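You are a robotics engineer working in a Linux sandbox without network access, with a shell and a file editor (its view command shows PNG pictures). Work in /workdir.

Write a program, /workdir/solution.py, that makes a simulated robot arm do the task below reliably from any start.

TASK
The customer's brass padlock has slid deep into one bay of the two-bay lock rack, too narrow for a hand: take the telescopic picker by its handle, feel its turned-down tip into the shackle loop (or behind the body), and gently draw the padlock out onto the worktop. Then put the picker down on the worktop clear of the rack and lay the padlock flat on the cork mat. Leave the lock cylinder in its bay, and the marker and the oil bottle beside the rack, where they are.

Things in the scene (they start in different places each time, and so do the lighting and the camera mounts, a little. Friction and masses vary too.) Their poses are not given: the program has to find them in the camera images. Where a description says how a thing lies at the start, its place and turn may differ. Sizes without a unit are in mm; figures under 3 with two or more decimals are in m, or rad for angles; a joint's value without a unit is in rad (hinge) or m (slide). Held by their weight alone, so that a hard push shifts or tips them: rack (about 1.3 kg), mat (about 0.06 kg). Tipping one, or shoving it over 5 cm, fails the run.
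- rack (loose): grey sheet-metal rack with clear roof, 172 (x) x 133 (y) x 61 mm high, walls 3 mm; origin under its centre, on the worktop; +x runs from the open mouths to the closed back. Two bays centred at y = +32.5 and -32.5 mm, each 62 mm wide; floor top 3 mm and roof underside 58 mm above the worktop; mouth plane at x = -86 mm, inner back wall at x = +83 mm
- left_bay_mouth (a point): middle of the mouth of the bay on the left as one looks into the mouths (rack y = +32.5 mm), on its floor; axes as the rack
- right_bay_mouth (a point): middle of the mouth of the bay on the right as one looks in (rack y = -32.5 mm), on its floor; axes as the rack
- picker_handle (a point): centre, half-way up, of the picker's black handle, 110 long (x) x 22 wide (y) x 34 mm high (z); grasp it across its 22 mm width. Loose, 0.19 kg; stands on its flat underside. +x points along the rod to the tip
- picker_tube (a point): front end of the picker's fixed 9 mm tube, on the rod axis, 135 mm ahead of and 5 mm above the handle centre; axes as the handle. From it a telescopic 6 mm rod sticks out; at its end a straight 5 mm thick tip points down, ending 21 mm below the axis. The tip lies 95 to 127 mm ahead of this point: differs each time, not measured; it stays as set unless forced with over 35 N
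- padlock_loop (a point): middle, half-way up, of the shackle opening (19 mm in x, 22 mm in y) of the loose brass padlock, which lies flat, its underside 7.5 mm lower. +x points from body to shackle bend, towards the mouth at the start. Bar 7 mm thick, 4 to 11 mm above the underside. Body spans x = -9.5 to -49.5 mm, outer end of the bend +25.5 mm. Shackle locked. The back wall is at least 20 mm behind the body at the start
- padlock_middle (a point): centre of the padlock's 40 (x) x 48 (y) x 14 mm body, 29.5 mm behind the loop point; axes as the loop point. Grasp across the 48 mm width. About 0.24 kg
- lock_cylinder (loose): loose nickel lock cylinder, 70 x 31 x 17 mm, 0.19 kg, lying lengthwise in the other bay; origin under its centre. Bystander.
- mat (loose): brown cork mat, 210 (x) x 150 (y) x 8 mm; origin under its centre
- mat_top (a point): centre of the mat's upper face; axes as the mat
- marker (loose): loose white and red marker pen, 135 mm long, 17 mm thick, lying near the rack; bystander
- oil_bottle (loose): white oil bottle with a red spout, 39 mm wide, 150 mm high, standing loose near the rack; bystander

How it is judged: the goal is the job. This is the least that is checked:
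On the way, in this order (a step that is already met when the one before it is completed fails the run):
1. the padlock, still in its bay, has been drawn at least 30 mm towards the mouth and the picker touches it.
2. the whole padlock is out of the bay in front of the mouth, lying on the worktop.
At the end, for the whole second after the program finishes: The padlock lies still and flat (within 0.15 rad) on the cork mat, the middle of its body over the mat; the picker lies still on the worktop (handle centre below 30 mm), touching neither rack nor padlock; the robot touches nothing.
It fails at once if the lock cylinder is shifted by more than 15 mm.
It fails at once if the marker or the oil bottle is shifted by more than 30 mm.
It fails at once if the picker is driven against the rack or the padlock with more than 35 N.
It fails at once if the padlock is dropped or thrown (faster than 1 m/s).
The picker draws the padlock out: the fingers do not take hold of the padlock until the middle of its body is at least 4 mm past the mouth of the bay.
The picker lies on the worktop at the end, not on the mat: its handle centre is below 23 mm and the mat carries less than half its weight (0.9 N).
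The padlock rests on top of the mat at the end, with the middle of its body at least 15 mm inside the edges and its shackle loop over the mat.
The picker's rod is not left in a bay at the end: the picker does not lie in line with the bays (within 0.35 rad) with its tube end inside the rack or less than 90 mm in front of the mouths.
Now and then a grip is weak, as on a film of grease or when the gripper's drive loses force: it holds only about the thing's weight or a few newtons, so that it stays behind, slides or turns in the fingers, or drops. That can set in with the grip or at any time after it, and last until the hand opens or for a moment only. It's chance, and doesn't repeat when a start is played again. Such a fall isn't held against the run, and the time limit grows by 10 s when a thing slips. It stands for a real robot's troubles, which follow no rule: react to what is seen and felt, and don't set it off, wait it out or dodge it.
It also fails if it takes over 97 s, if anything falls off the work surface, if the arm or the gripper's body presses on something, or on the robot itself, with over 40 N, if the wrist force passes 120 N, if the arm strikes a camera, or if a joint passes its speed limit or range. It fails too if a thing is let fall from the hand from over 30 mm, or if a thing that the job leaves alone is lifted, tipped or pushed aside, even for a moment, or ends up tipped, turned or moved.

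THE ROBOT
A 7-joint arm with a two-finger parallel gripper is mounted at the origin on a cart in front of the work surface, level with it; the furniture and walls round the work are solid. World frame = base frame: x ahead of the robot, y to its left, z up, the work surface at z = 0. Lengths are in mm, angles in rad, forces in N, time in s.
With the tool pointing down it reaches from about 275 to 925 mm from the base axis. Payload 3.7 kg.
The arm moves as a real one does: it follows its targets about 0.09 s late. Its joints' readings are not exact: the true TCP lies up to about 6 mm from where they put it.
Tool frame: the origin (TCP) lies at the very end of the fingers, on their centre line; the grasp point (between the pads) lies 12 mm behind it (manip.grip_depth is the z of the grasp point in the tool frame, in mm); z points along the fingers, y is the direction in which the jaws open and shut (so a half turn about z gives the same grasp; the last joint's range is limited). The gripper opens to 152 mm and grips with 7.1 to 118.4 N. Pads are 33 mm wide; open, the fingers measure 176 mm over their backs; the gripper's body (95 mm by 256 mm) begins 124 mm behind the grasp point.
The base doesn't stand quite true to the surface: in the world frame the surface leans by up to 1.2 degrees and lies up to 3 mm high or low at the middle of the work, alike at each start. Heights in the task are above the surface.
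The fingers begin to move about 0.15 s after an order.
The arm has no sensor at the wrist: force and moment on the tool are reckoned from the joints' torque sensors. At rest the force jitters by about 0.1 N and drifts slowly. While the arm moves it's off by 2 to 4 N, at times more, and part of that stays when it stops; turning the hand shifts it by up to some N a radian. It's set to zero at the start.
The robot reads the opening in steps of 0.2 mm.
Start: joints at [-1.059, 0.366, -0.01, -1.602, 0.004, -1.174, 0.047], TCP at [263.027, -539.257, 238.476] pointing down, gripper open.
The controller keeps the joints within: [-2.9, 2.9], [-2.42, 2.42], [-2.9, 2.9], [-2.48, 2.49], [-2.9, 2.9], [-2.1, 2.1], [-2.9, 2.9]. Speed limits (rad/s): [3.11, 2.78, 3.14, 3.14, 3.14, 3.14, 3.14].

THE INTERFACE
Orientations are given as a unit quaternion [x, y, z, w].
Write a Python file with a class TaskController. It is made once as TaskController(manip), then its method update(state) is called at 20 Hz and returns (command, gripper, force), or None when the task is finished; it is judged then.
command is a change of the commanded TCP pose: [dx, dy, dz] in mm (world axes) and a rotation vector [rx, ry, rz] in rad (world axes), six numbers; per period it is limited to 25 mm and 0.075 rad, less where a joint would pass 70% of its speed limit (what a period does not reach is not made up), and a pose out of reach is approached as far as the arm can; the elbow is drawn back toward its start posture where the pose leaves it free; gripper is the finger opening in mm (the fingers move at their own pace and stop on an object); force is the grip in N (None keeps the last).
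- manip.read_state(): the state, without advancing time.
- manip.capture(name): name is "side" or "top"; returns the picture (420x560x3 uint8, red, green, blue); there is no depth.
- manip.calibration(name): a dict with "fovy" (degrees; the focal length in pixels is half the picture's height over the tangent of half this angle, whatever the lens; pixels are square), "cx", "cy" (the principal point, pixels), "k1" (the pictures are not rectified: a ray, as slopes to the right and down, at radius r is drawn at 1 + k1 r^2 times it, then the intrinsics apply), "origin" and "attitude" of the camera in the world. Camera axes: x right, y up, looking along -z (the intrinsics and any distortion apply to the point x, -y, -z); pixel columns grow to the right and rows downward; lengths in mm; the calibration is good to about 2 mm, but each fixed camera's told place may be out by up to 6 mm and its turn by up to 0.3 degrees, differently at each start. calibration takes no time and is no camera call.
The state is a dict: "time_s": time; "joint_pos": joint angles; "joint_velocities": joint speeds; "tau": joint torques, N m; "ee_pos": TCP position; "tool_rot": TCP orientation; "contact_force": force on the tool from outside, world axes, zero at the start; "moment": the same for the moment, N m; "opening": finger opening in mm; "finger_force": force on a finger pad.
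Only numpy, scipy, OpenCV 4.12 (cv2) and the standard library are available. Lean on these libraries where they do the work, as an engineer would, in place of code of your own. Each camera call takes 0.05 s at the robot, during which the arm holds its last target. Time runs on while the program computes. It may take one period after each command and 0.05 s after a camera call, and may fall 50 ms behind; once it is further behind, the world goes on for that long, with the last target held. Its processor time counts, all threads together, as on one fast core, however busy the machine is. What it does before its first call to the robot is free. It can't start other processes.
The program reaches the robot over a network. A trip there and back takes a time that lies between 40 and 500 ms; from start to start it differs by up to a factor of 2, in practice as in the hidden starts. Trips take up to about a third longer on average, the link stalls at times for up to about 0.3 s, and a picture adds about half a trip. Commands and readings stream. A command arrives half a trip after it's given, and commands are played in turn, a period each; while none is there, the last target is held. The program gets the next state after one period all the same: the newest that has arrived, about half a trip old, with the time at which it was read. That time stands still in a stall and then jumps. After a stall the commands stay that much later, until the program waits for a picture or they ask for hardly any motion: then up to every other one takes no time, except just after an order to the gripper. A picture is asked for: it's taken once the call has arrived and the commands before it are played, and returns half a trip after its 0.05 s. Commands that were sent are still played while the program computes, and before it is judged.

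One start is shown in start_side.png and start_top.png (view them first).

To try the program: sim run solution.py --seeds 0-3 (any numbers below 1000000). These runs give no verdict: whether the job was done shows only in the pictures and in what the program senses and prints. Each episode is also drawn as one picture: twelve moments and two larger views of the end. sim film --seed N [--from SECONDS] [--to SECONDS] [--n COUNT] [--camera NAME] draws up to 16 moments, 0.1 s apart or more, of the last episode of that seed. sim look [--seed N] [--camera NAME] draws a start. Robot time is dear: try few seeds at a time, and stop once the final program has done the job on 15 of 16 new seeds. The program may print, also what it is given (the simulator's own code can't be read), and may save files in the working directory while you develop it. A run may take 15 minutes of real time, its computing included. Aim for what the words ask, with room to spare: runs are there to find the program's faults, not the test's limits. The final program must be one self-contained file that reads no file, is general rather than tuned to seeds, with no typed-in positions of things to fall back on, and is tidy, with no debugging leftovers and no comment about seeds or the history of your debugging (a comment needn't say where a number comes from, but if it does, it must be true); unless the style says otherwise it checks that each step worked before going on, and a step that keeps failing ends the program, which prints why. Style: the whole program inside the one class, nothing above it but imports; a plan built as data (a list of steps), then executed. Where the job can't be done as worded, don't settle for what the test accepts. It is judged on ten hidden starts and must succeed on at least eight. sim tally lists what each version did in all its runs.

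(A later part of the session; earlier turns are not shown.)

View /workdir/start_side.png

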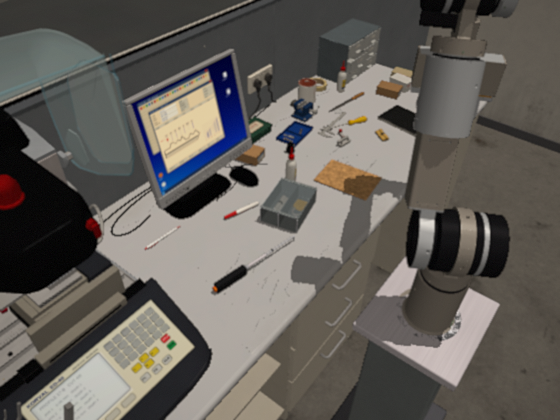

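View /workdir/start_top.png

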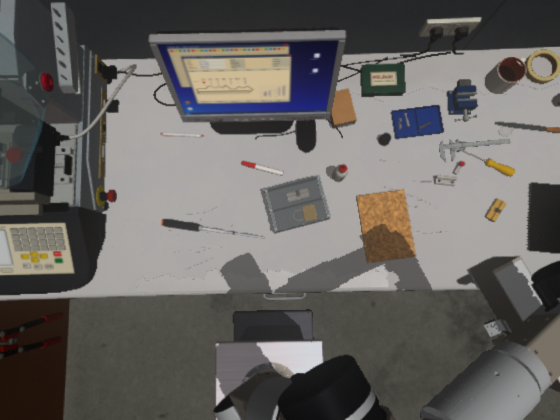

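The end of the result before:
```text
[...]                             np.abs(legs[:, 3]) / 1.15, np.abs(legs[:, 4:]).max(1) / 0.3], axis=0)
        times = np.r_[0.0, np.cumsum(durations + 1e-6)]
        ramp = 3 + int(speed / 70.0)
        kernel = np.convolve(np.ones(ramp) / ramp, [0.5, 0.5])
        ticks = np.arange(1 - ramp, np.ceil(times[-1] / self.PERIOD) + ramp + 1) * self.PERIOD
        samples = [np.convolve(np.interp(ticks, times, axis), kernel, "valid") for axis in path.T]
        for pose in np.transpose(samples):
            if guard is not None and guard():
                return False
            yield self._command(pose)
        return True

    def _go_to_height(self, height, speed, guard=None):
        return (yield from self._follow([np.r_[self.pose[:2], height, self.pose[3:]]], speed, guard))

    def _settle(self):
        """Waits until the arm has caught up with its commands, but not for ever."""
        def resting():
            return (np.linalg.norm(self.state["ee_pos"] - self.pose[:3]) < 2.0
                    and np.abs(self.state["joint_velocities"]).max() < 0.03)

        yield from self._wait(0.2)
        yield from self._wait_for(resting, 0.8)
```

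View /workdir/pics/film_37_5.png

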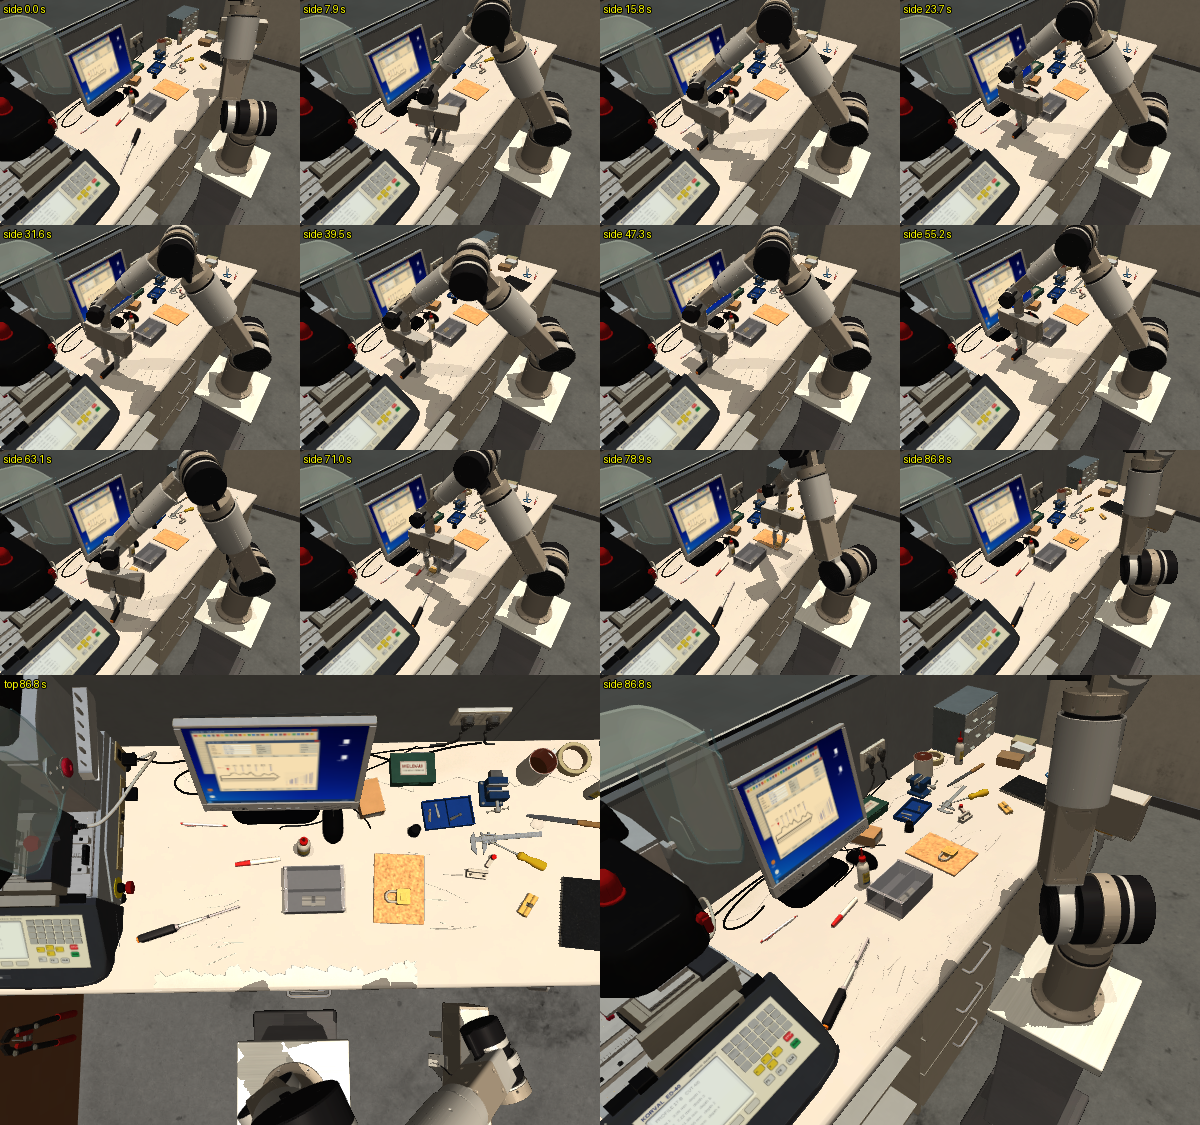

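```bash
cd /workdir && sim run solution.py --seeds 200-203
```

```text
seed 200: ran (52.08 s, 0.85 s of it while the program computed)
  peaks (forces smoothed over 0.04 s; joint_speed as a share of its limit): {'wrist_N': 21.2, 'joint_speed': 0.31}
  printed:
    50.7 s: the padlock is on the mat and the picker is down.
seed 201: ran (56.34 s, 0.68 s of it while the program computed)
  peaks (forces smoothed over 0.04 s; joint_speed as a share of its limit): {'wrist_N': 45.97, 'joint_speed': 0.35}
  printed:
    55.0 s: the padlock is on the mat and the picker is down.
seed 202: ran (50.74 s, 0.83 s of it while the program computed)
  peaks (forces smoothed over 0.04 s; joint_speed as a share of its limit): {'wrist_N': 40.39, 'joint_speed': 0.33}
  printed:
    49.4 s: the padlock is on the mat and the picker is down.
seed 203: ran (54.78 s, 0.92 s of it while the program computed)
  peaks (forces smoothed over 0.04 s; joint_speed as a share of its limit): {'wrist_N': 30.85, 'joint_speed': 0.37}
  printed:
    53.4 s: the padlock is on the mat and the picker is down.
seed 200 drawn, picture: /workdir/pics/film_41_200.png
seed 201 drawn, picture: /workdir/pics/film_41_201.png
seed 202 drawn, picture: /workdir/pics/film_41_202.png
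seed 203 drawn, picture: /workdir/pics/film_41_203.png
4 run
```

View /workdir/pics/film_41_200.png

View /workdir/pics/film_41_201.png

View /workdir/pics/film_41_202.png

View /workdir/pics/film_41_203.png

```bash
cd /workdir && sim look --help; sim film --help; ls pics | tail -30
```

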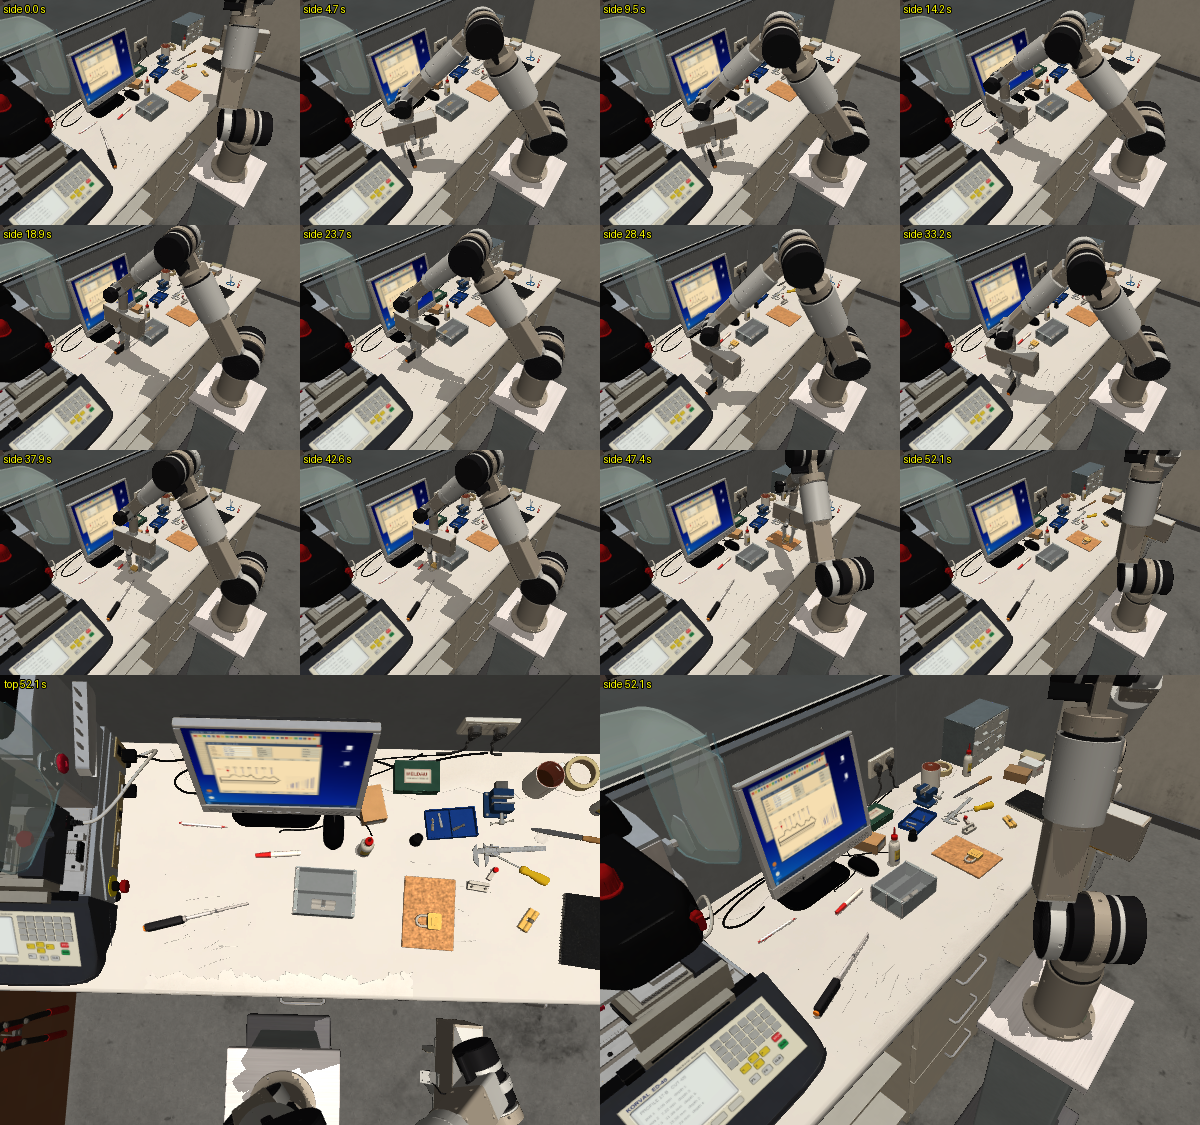

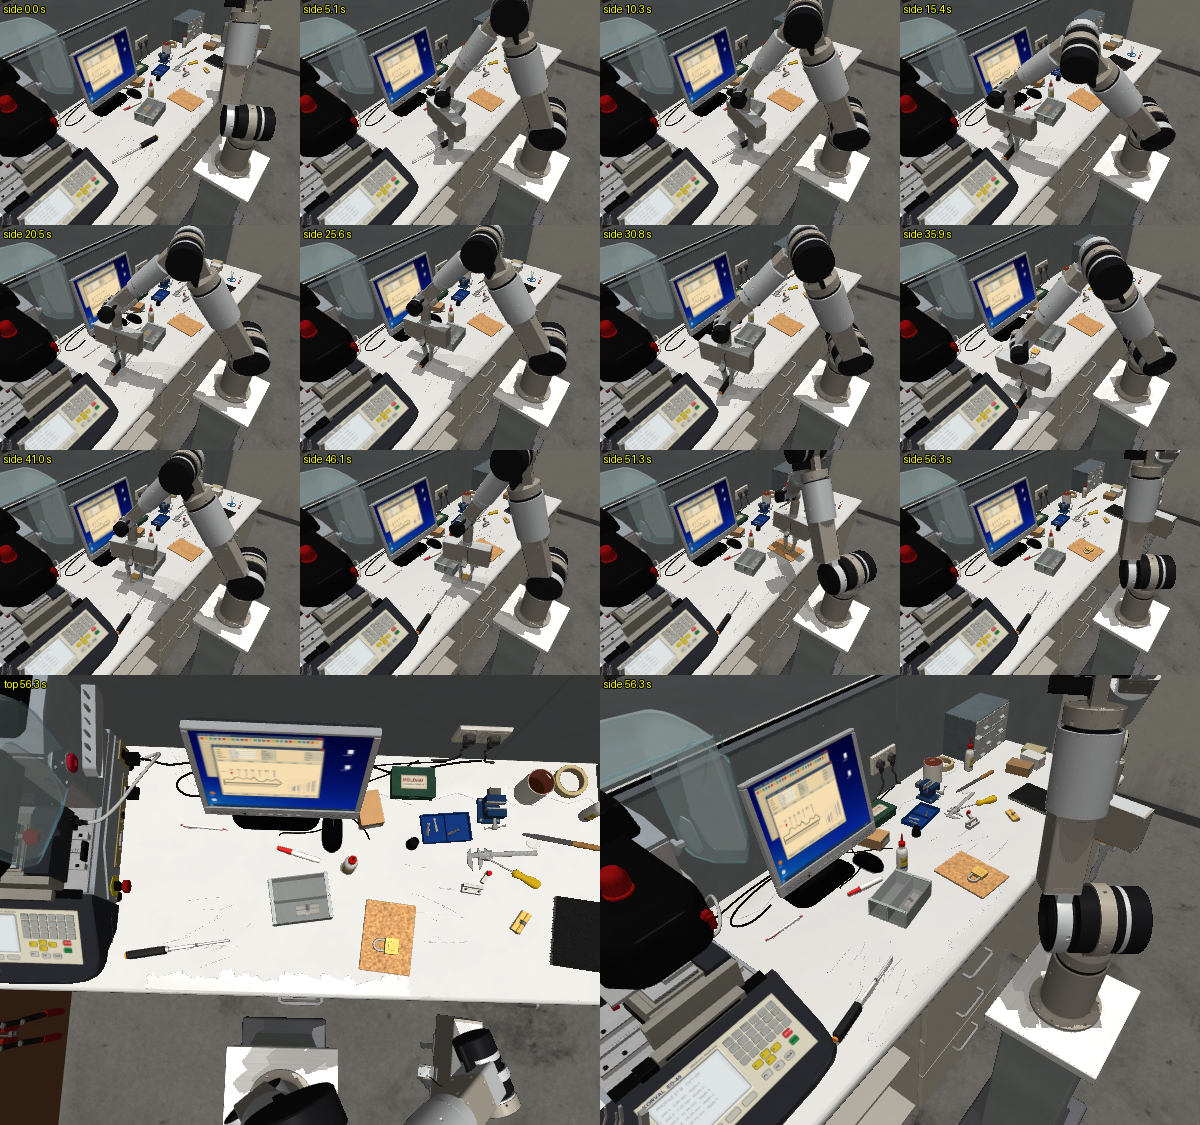

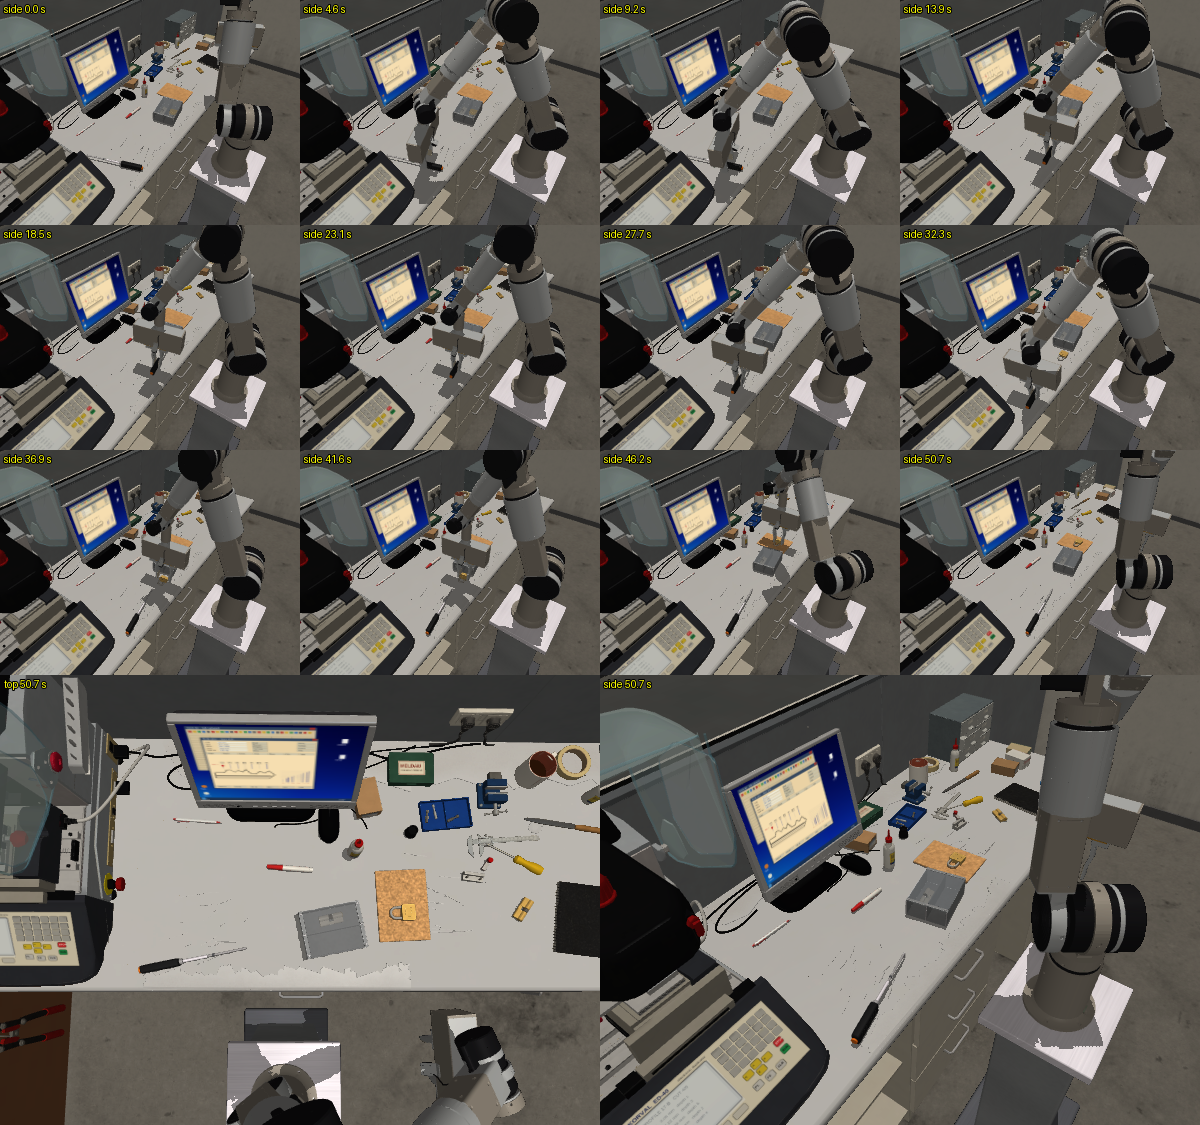

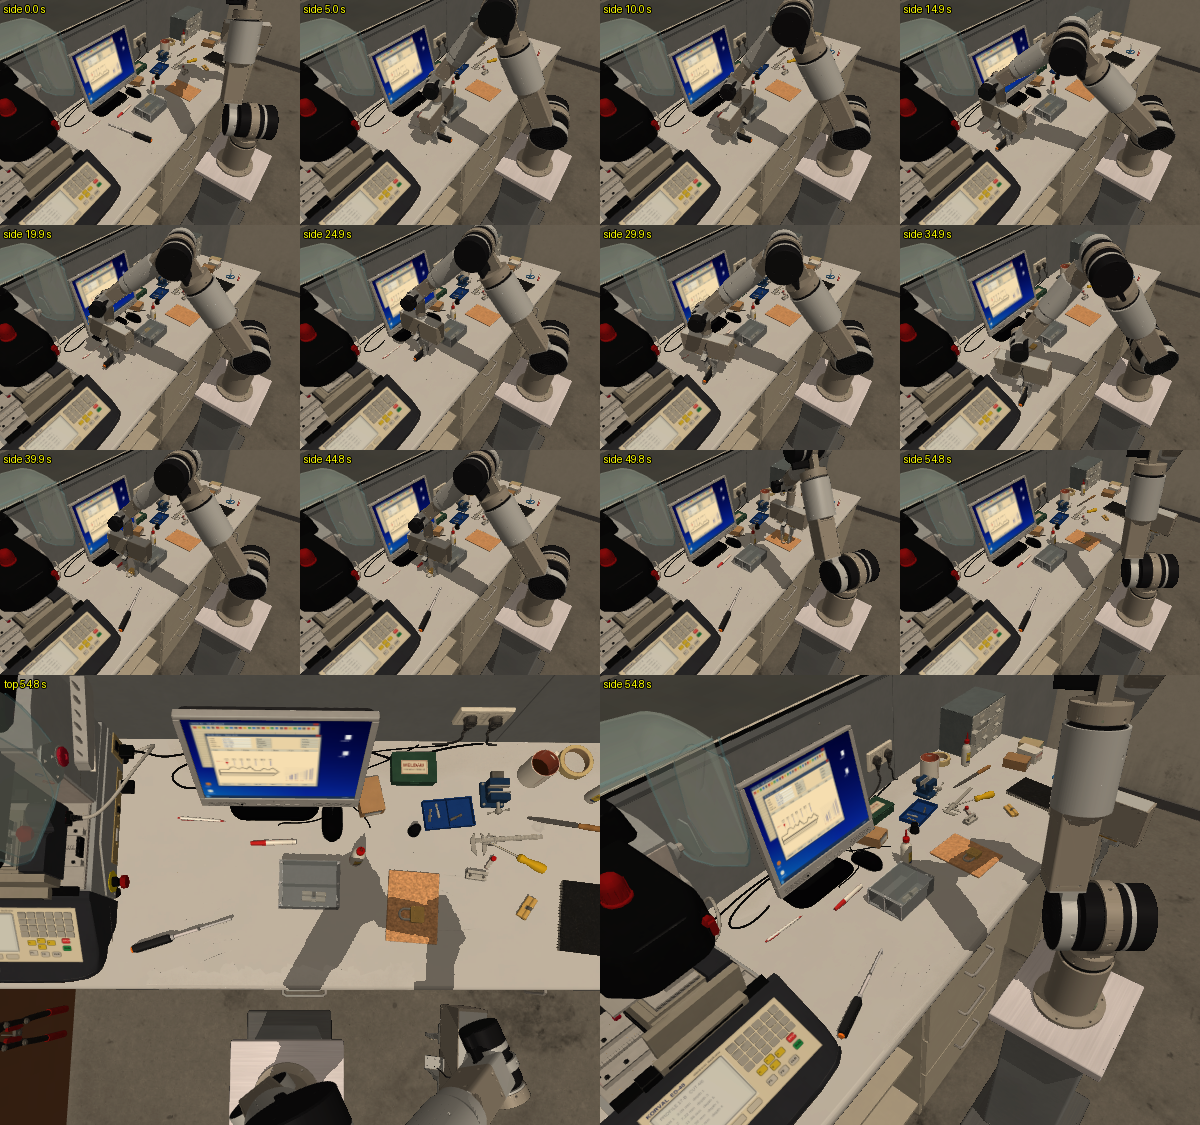

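```text
usage: sim look [-h] [--seed SEED] [--camera CAMERA]

options:
  -h, --help       show this help message and exit
  --seed SEED
  --camera CAMERA
usage: sim film [-h] [--seed SEED] [--from START] [--to STOP] [--n N]
                [--camera CAMERA]

options:
  -h, --help       show this help message and exit
  --seed SEED
  --from START
  --to STOP
  --n N
  --camera CAMERA
film_19_126.png
film_19_141.png
film_23_126.png
film_23_4.png
film_23_5.png
film_23_6.png
film_27_110.png
film_27_127.png
film_27_4.png
film_27_7.png
film_32_0.png
film_32_1.png
film_32_110.png
film_32_2.png
film_32_3.png
film_36_2.png
film_36_3.png
film_36_5.png
film_36_7.png
film_37_5.png
film_41_200.png
film_41_201.png
film_41_202.png
film_41_203.png
look_1.png
look_50.png
part_0_0.png
part_1_4.png
sides.png
tops.png
```

```bash
cd /workdir && sim run solution.py --seeds 204-207
```

```text
seed 204: ran (59.14 s, 1.04 s of it while the program computed)
  peaks (forces smoothed over 0.04 s; joint_speed as a share of its limit): {'wrist_N': 26.86, 'joint_speed': 0.35}
  printed:
    57.7 s: the padlock is on the mat and the picker is down.
seed 205: ran (57.08 s, 0.76 s of it while the program computed)
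  peaks (forces smoothed over 0.04 s; joint_speed as a share of its limit): {'wrist_N': 24.09, 'joint_speed': 0.35}
  printed:
    55.7 s: the padlock is on the mat and the picker is down.
seed 206: ran (48.87 s, 1.03 s of it while the program computed)
  peaks (forces smoothed over 0.04 s; joint_speed as a share of its limit): {'wrist_N': 29.94, 'joint_speed': 0.25}
  printed:
    47.5 s: the padlock is on the mat and the picker is down.
seed 207: ran (52.47 s, 0.97 s of it while the program computed)
  peaks (forces smoothed over 0.04 s; joint_speed as a share of its limit): {'wrist_N': 42.4, 'joint_speed': 0.33}
  printed:
    51.1 s: the padlock is on the mat and the picker is down.
seed 204 drawn, picture: /workdir/pics/film_45_204.png
seed 205 drawn, picture: /workdir/pics/film_45_205.png
seed 206 drawn, picture: /workdir/pics/film_45_206.png
seed 207 drawn, picture: /workdir/pics/film_45_207.png
4 run
```

```bash
cd /workdir && sim run solution.py --seeds 208-211
```

```bash
cd /workdir && sim look --seed 200 --camera top; python3 -c "
import cv2,glob
for f in glob.glob('pics/look*'): print(f,cv2.imread(f).shape)"
```

```text
seed 208: ran (48.71 s, 0.92 s of it while the program computed)
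  peaks (forces smoothed over 0.04 s; joint_speed as a share of its limit): {'wrist_N': 30.05, 'joint_speed': 0.29}
  printed:
    47.3 s: the padlock is on the mat and the picker is down.
seed 209: ran (56.33 s, 0.81 s of it while the program computed)
  peaks (forces smoothed over 0.04 s; joint_speed as a share of its limit): {'wrist_N': 37.26, 'joint_speed': 0.36}
  printed:
    54.9 s: the padlock is on the mat and the picker is down.
seed 210: ran (53.78 s, 0.82 s of it while the program computed)
  peaks (forces smoothed over 0.04 s; joint_speed as a share of its limit): {'wrist_N': 34.51, 'joint_speed': 0.36}
  printed:
    52.4 s: the padlock is on the mat and the picker is down.
seed 211: ran (76.96 s, 0.65 s of it while the program computed)
  peaks (forces smoothed over 0.04 s; joint_speed as a share of its limit): {'wrist_N': 32.61, 'joint_speed': 0.34}
  printed:
    19.8 s: could not feel for the worktop: the tip did not meet the worktop where it should; the picker has slipped
    75.6 s: the padlock is on the mat and the picker is down.
seed 208 drawn, picture: /workdir/pics/film_49_208.png
seed 209 drawn, picture: /workdir/pics/film_49_209.png
seed 210 drawn, picture: /workdir/pics/film_49_210.png
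seed 211 drawn, picture: /workdir/pics/film_49_211.png
4 run
```

```text
picture: /workdir/pics/look_51.png
pics/look_51.png (420, 560, 3)
pics/look_50.png (420, 560, 3)
pics/look_1.png (420, 560, 3)
```

```bash
cd /workdir && sim run solution.py --seeds 212-215
```

```text
seed 212: ran (84.85 s, 1.24 s of it while the program computed)
  peaks (forces smoothed over 0.04 s; joint_speed as a share of its limit): {'wrist_N': 36.61, 'joint_speed': 0.37}
  printed:
    14.1 s: could not feel for the worktop: the tip did not meet the worktop where it should; the picker has slipped
    63.4 s: could not take the padlock: the grip does not hold the padlock
    83.5 s: the padlock is on the mat and the picker is down.
seed 213: ran (62.97 s, 1.09 s of it while the program computed)
  peaks (forces smoothed over 0.04 s; joint_speed as a share of its limit): {'wrist_N': 38.14, 'joint_speed': 0.29}
  printed:
    39.5 s: could not lay the padlock on the mat: the grip on the padlock gave way
    61.5 s: the padlock is on the mat and the picker is down.
seed 214: ran (50.41 s, 0.91 s of it while the program computed)
  peaks (forces smoothed over 0.04 s; joint_speed as a share of its limit): {'wrist_N': 41.8, 'joint_speed': 0.32}
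  printed:
    49.0 s: the padlock is on the mat and the picker is down.
seed 215: ran (52.38 s, 1.28 s of it while the program computed)
  peaks (forces smoothed over 0.04 s; joint_speed as a share of its limit): {'wrist_N': 38.42, 'joint_speed': 0.34}
  printed:
    51.0 s: the padlock is on the mat and the picker is down.
seed 212 drawn, picture: /workdir/pics/film_53_212.png
seed 213 drawn, picture: /workdir/pics/film_53_213.png
seed 214 drawn, picture: /workdir/pics/film_53_214.png
seed 215 drawn, picture: /workdir/pics/film_53_215.png
4 run
```

```bash
cd /workdir && cat > cmp.py <<'E'
import cv2,glob,subprocess,numpy as np
rows=[]
for s in range(200,216):
    out=subprocess.run(f'sim look --seed {s} --camera top',shell=True,capture_output=True,text=True).stdout
    a=cv2.resize(cv2.imread(out.split()[-1]),(600,450),interpolation=cv2.INTER_CUBIC)
    b=cv2.imread(glob.glob(f'pics/film_*_{s}.png')[0])[675:1125,:600]
    d=(cv2.absdiff(cv2.GaussianBlur(a,(0,0),.8),cv2.GaussianBlur(b,(0,0),.8)).max(2).astype(int)*4).clip(0,255).astype(np.uint8)
    c=lambda x:cv2.resize(x[140:320,110:480],None,fx=1.3,fy=1.3,interpolation=cv2.INTER_CUBIC)
    r=np.hstack([c(a),c(b),c(cv2.merge([d]*3))]); cv2.putText(r,str(s),(5,20),0,.7,(255,0,0),2); rows.append(r)
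for i in range(4): cv2.imwrite(f'pics/cmp{i}.png',np.vstack(rows[4*i:4*i+4]))
E
python3 cmp.py; sim tally
```

View /workdir/pics/cmp0.png

View /workdir/pics/cmp1.png

View /workdir/pics/cmp2.png

View /workdir/pics/cmp3.png

```text
version 1, probe.py: 8 runs, on seeds 0-7; peak wrist force 0 N, highest fall 0 mm, largest shift of a thing to be left alone 0 mm
version 2, exp1.py: 3 runs, on seeds 0-2; peak wrist force 35 N, highest fall 0 mm, largest shift of a thing to be left alone 0 mm
version 3, dev.py: 4 runs, on seeds 0-3; peak wrist force 60 N, highest fall 0 mm, largest shift of a thing to be left alone 0 mm
version 4, dev.py: 4 runs, on seeds 100,106,126,141; peak wrist force 92 N, highest fall 0 mm, largest shift of a thing to be left alone 0 mm
version 5, dev.py: 4 runs, on seeds 4-6,126; peak wrist force 123 N, highest fall 0 mm, largest shift of a thing to be left alone 0 mm
version 6, dev.py: 4 runs, on seeds 4,7,110,127; peak wrist force 56 N, highest fall 0 mm, largest shift of a thing to be left alone 0 mm
version 7, dev.py: 5 runs, on seeds 0-3,110; peak wrist force 138 N, highest fall 21 mm, largest shift of a thing to be left alone 0 mm
version 8, dev.py: 4 runs, on seeds 2-3,5,7; peak wrist force 120 N, highest fall 20 mm, largest shift of a thing to be left alone 0 mm
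version 9, dev.py: 1 runs, on seeds 5; peak wrist force 29 N, highest fall 11 mm, largest shift of a thing to be left alone 0 mm
version 10, solution.py as it stands: 16 runs, on seeds 200-215; peak wrist force 46 N, highest fall 9 mm, largest shift of a thing to be left alone 0 mm
```

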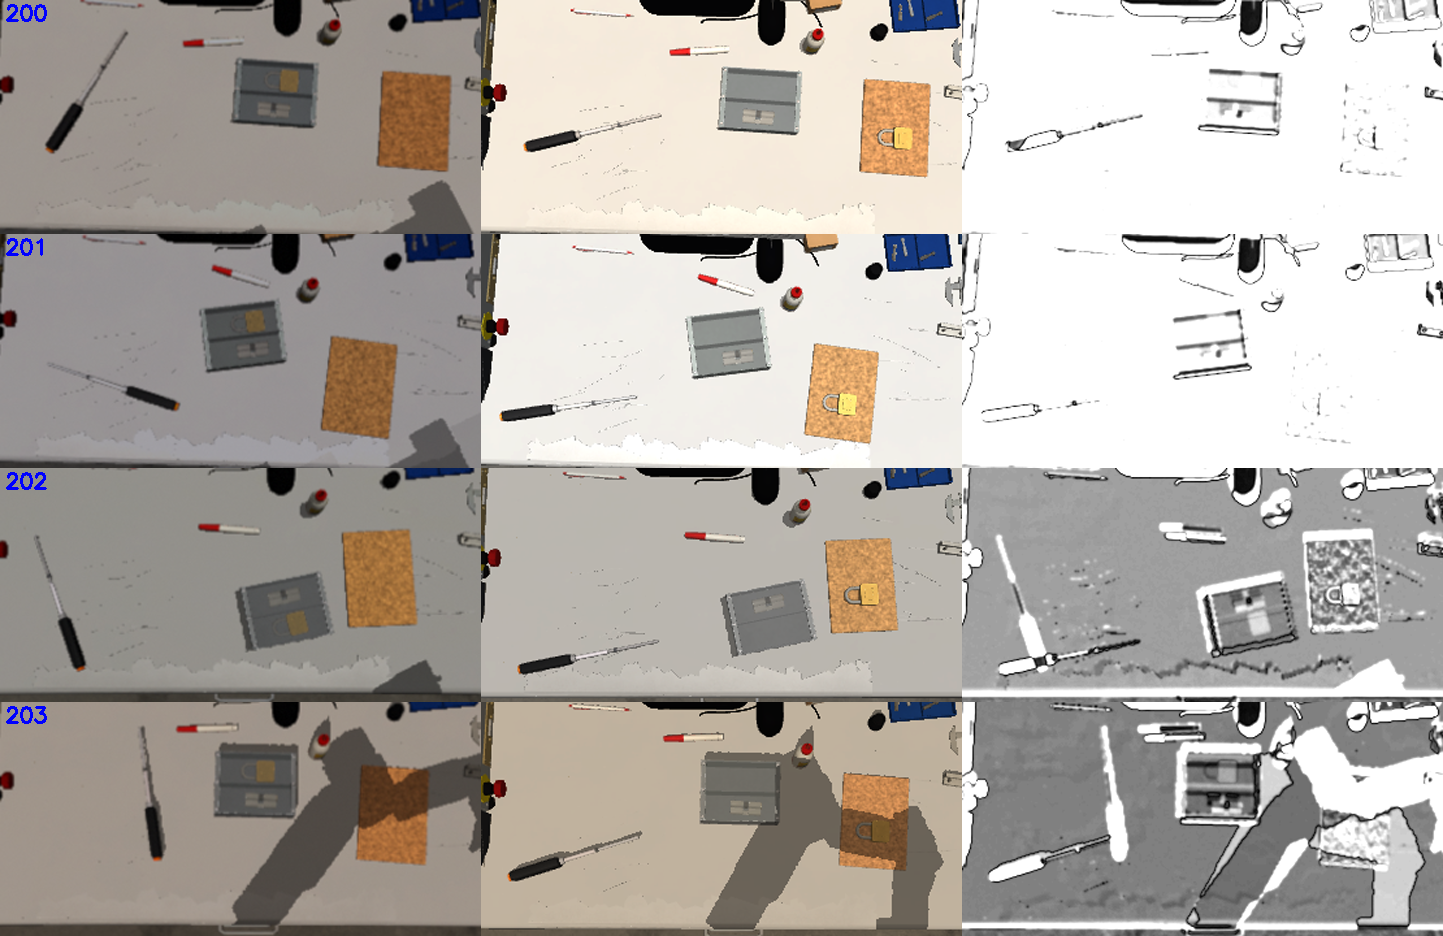

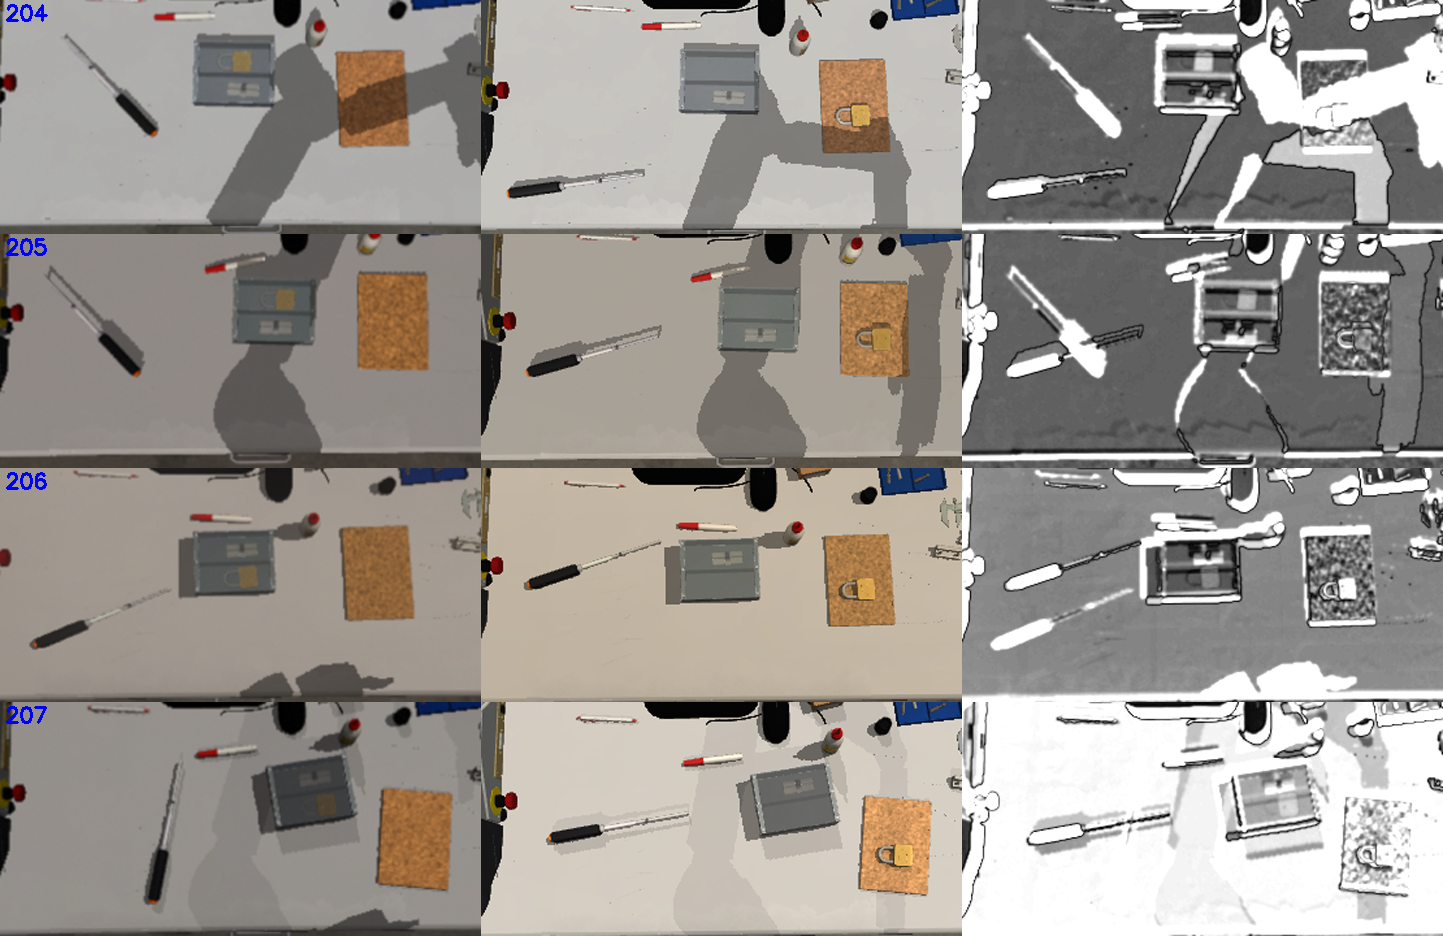

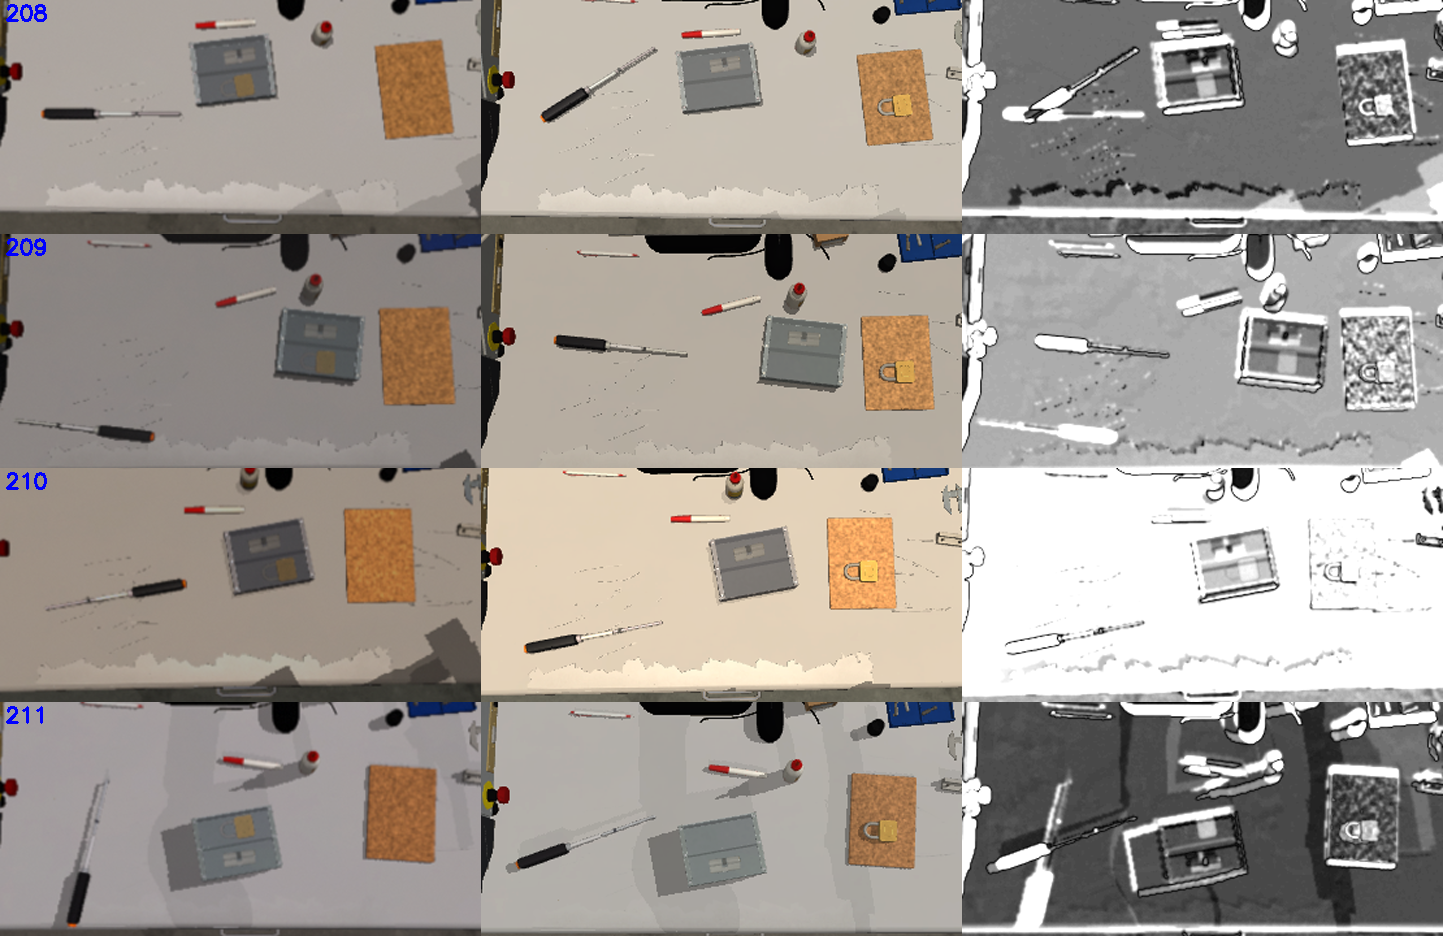

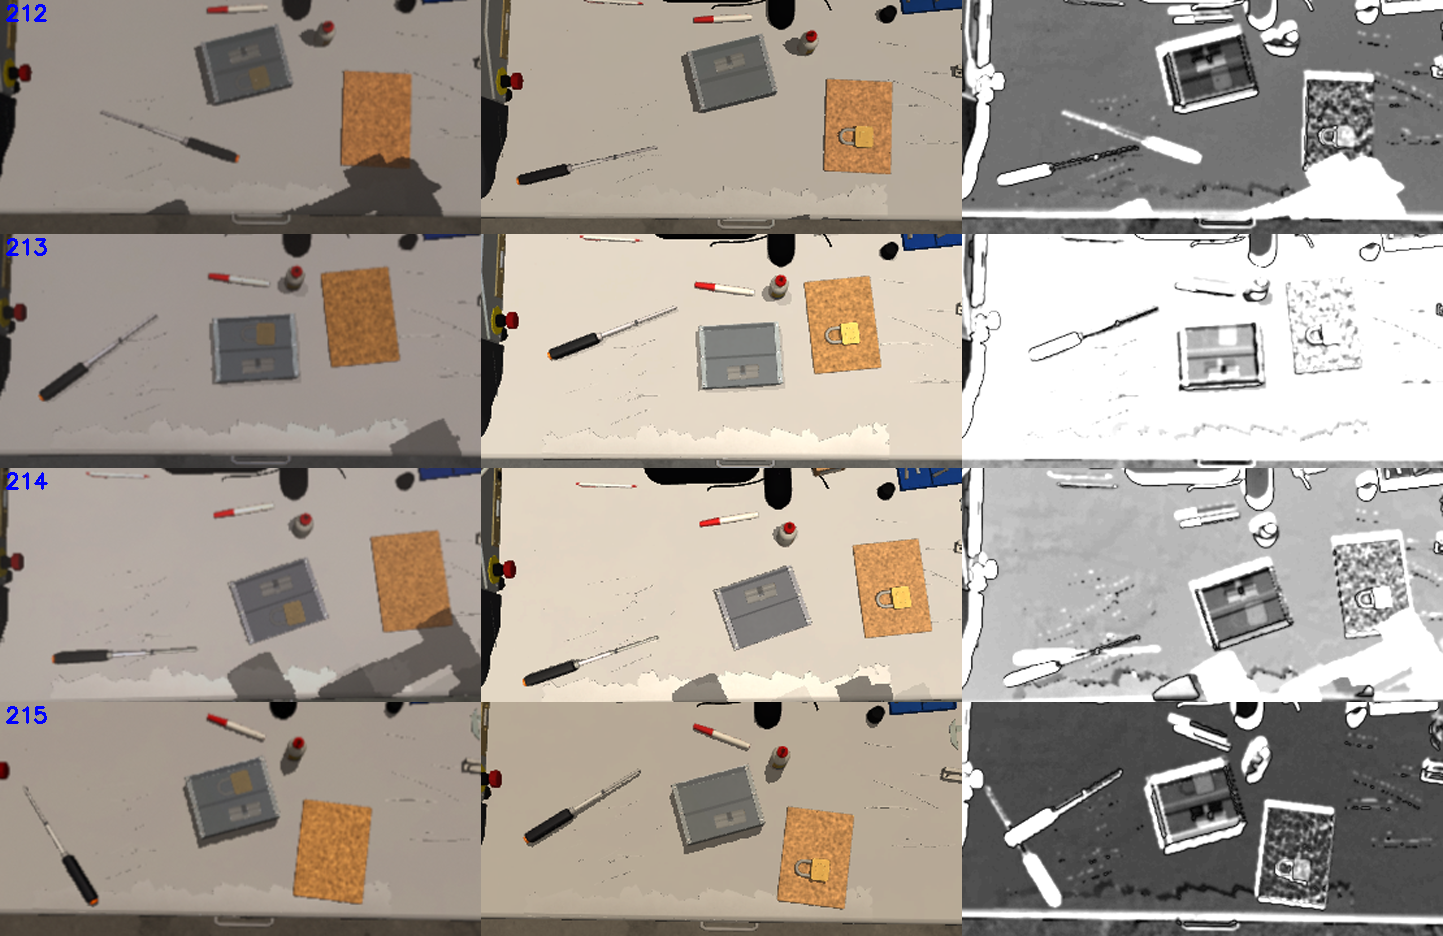

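```bash
cd /workdir && sim film --seed 213 --from 37 --to 46 --n 12 --camera top; sim film --seed 212 --from 60 --to 68 --n 12 --camera side; sim film --seed 211 --from 15 --to 28 --n 12 --camera side; python3 -m pyflakes solution.py 2>&1 | head; grep -n -i -E "seed|debug|open\(" solution.py; wc -l solution.py
```

```text
picture: /workdir/pics/part_2_213.png
picture: /workdir/pics/part_3_212.png
picture: /workdir/pics/part_4_211.png
938 solution.py
```

View /workdir/pics/part_2_213.png

View /workdir/pics/part_3_212.png

View /workdir/pics/part_4_211.png

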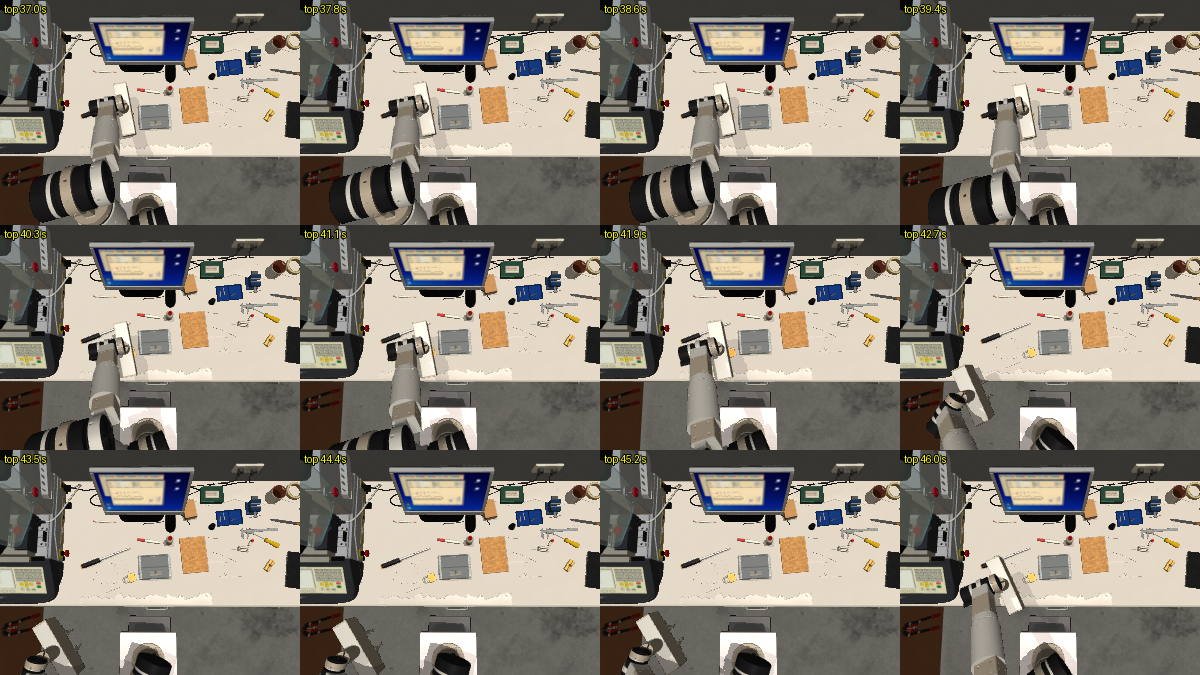

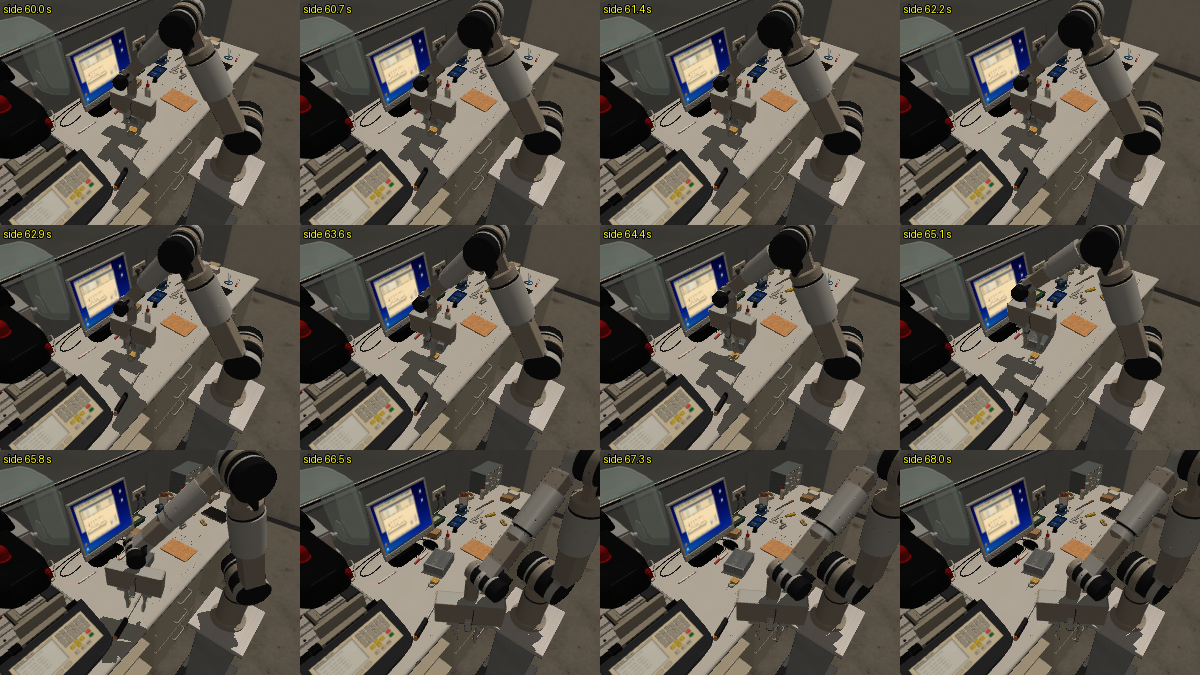

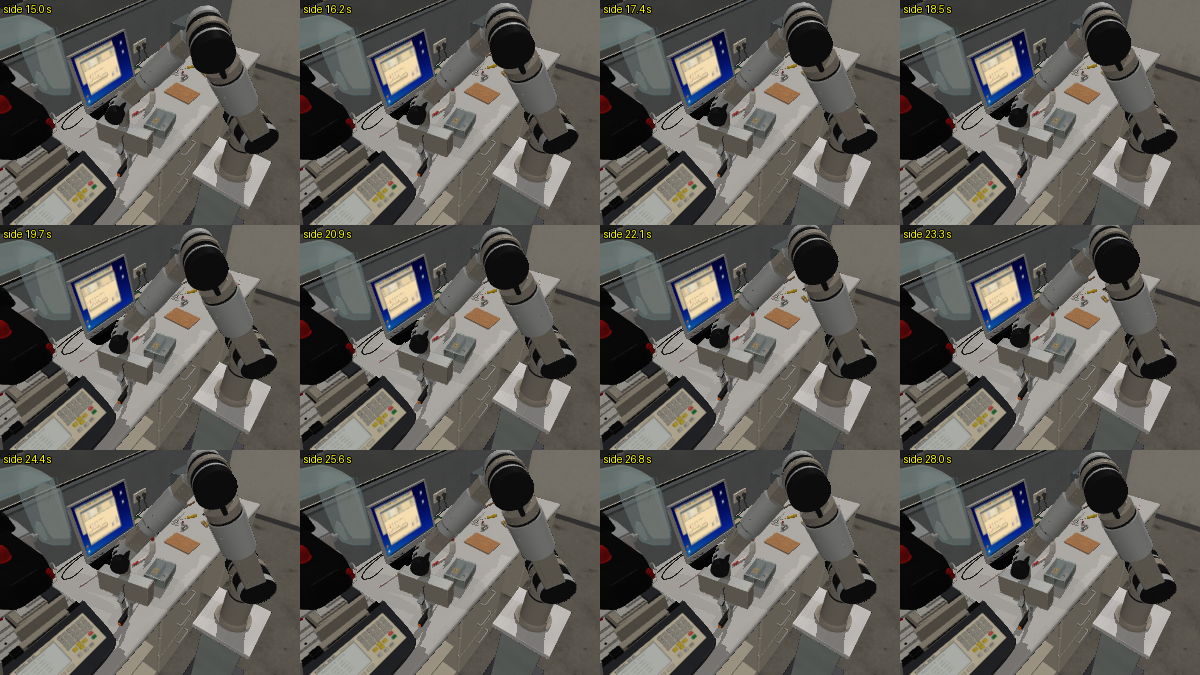

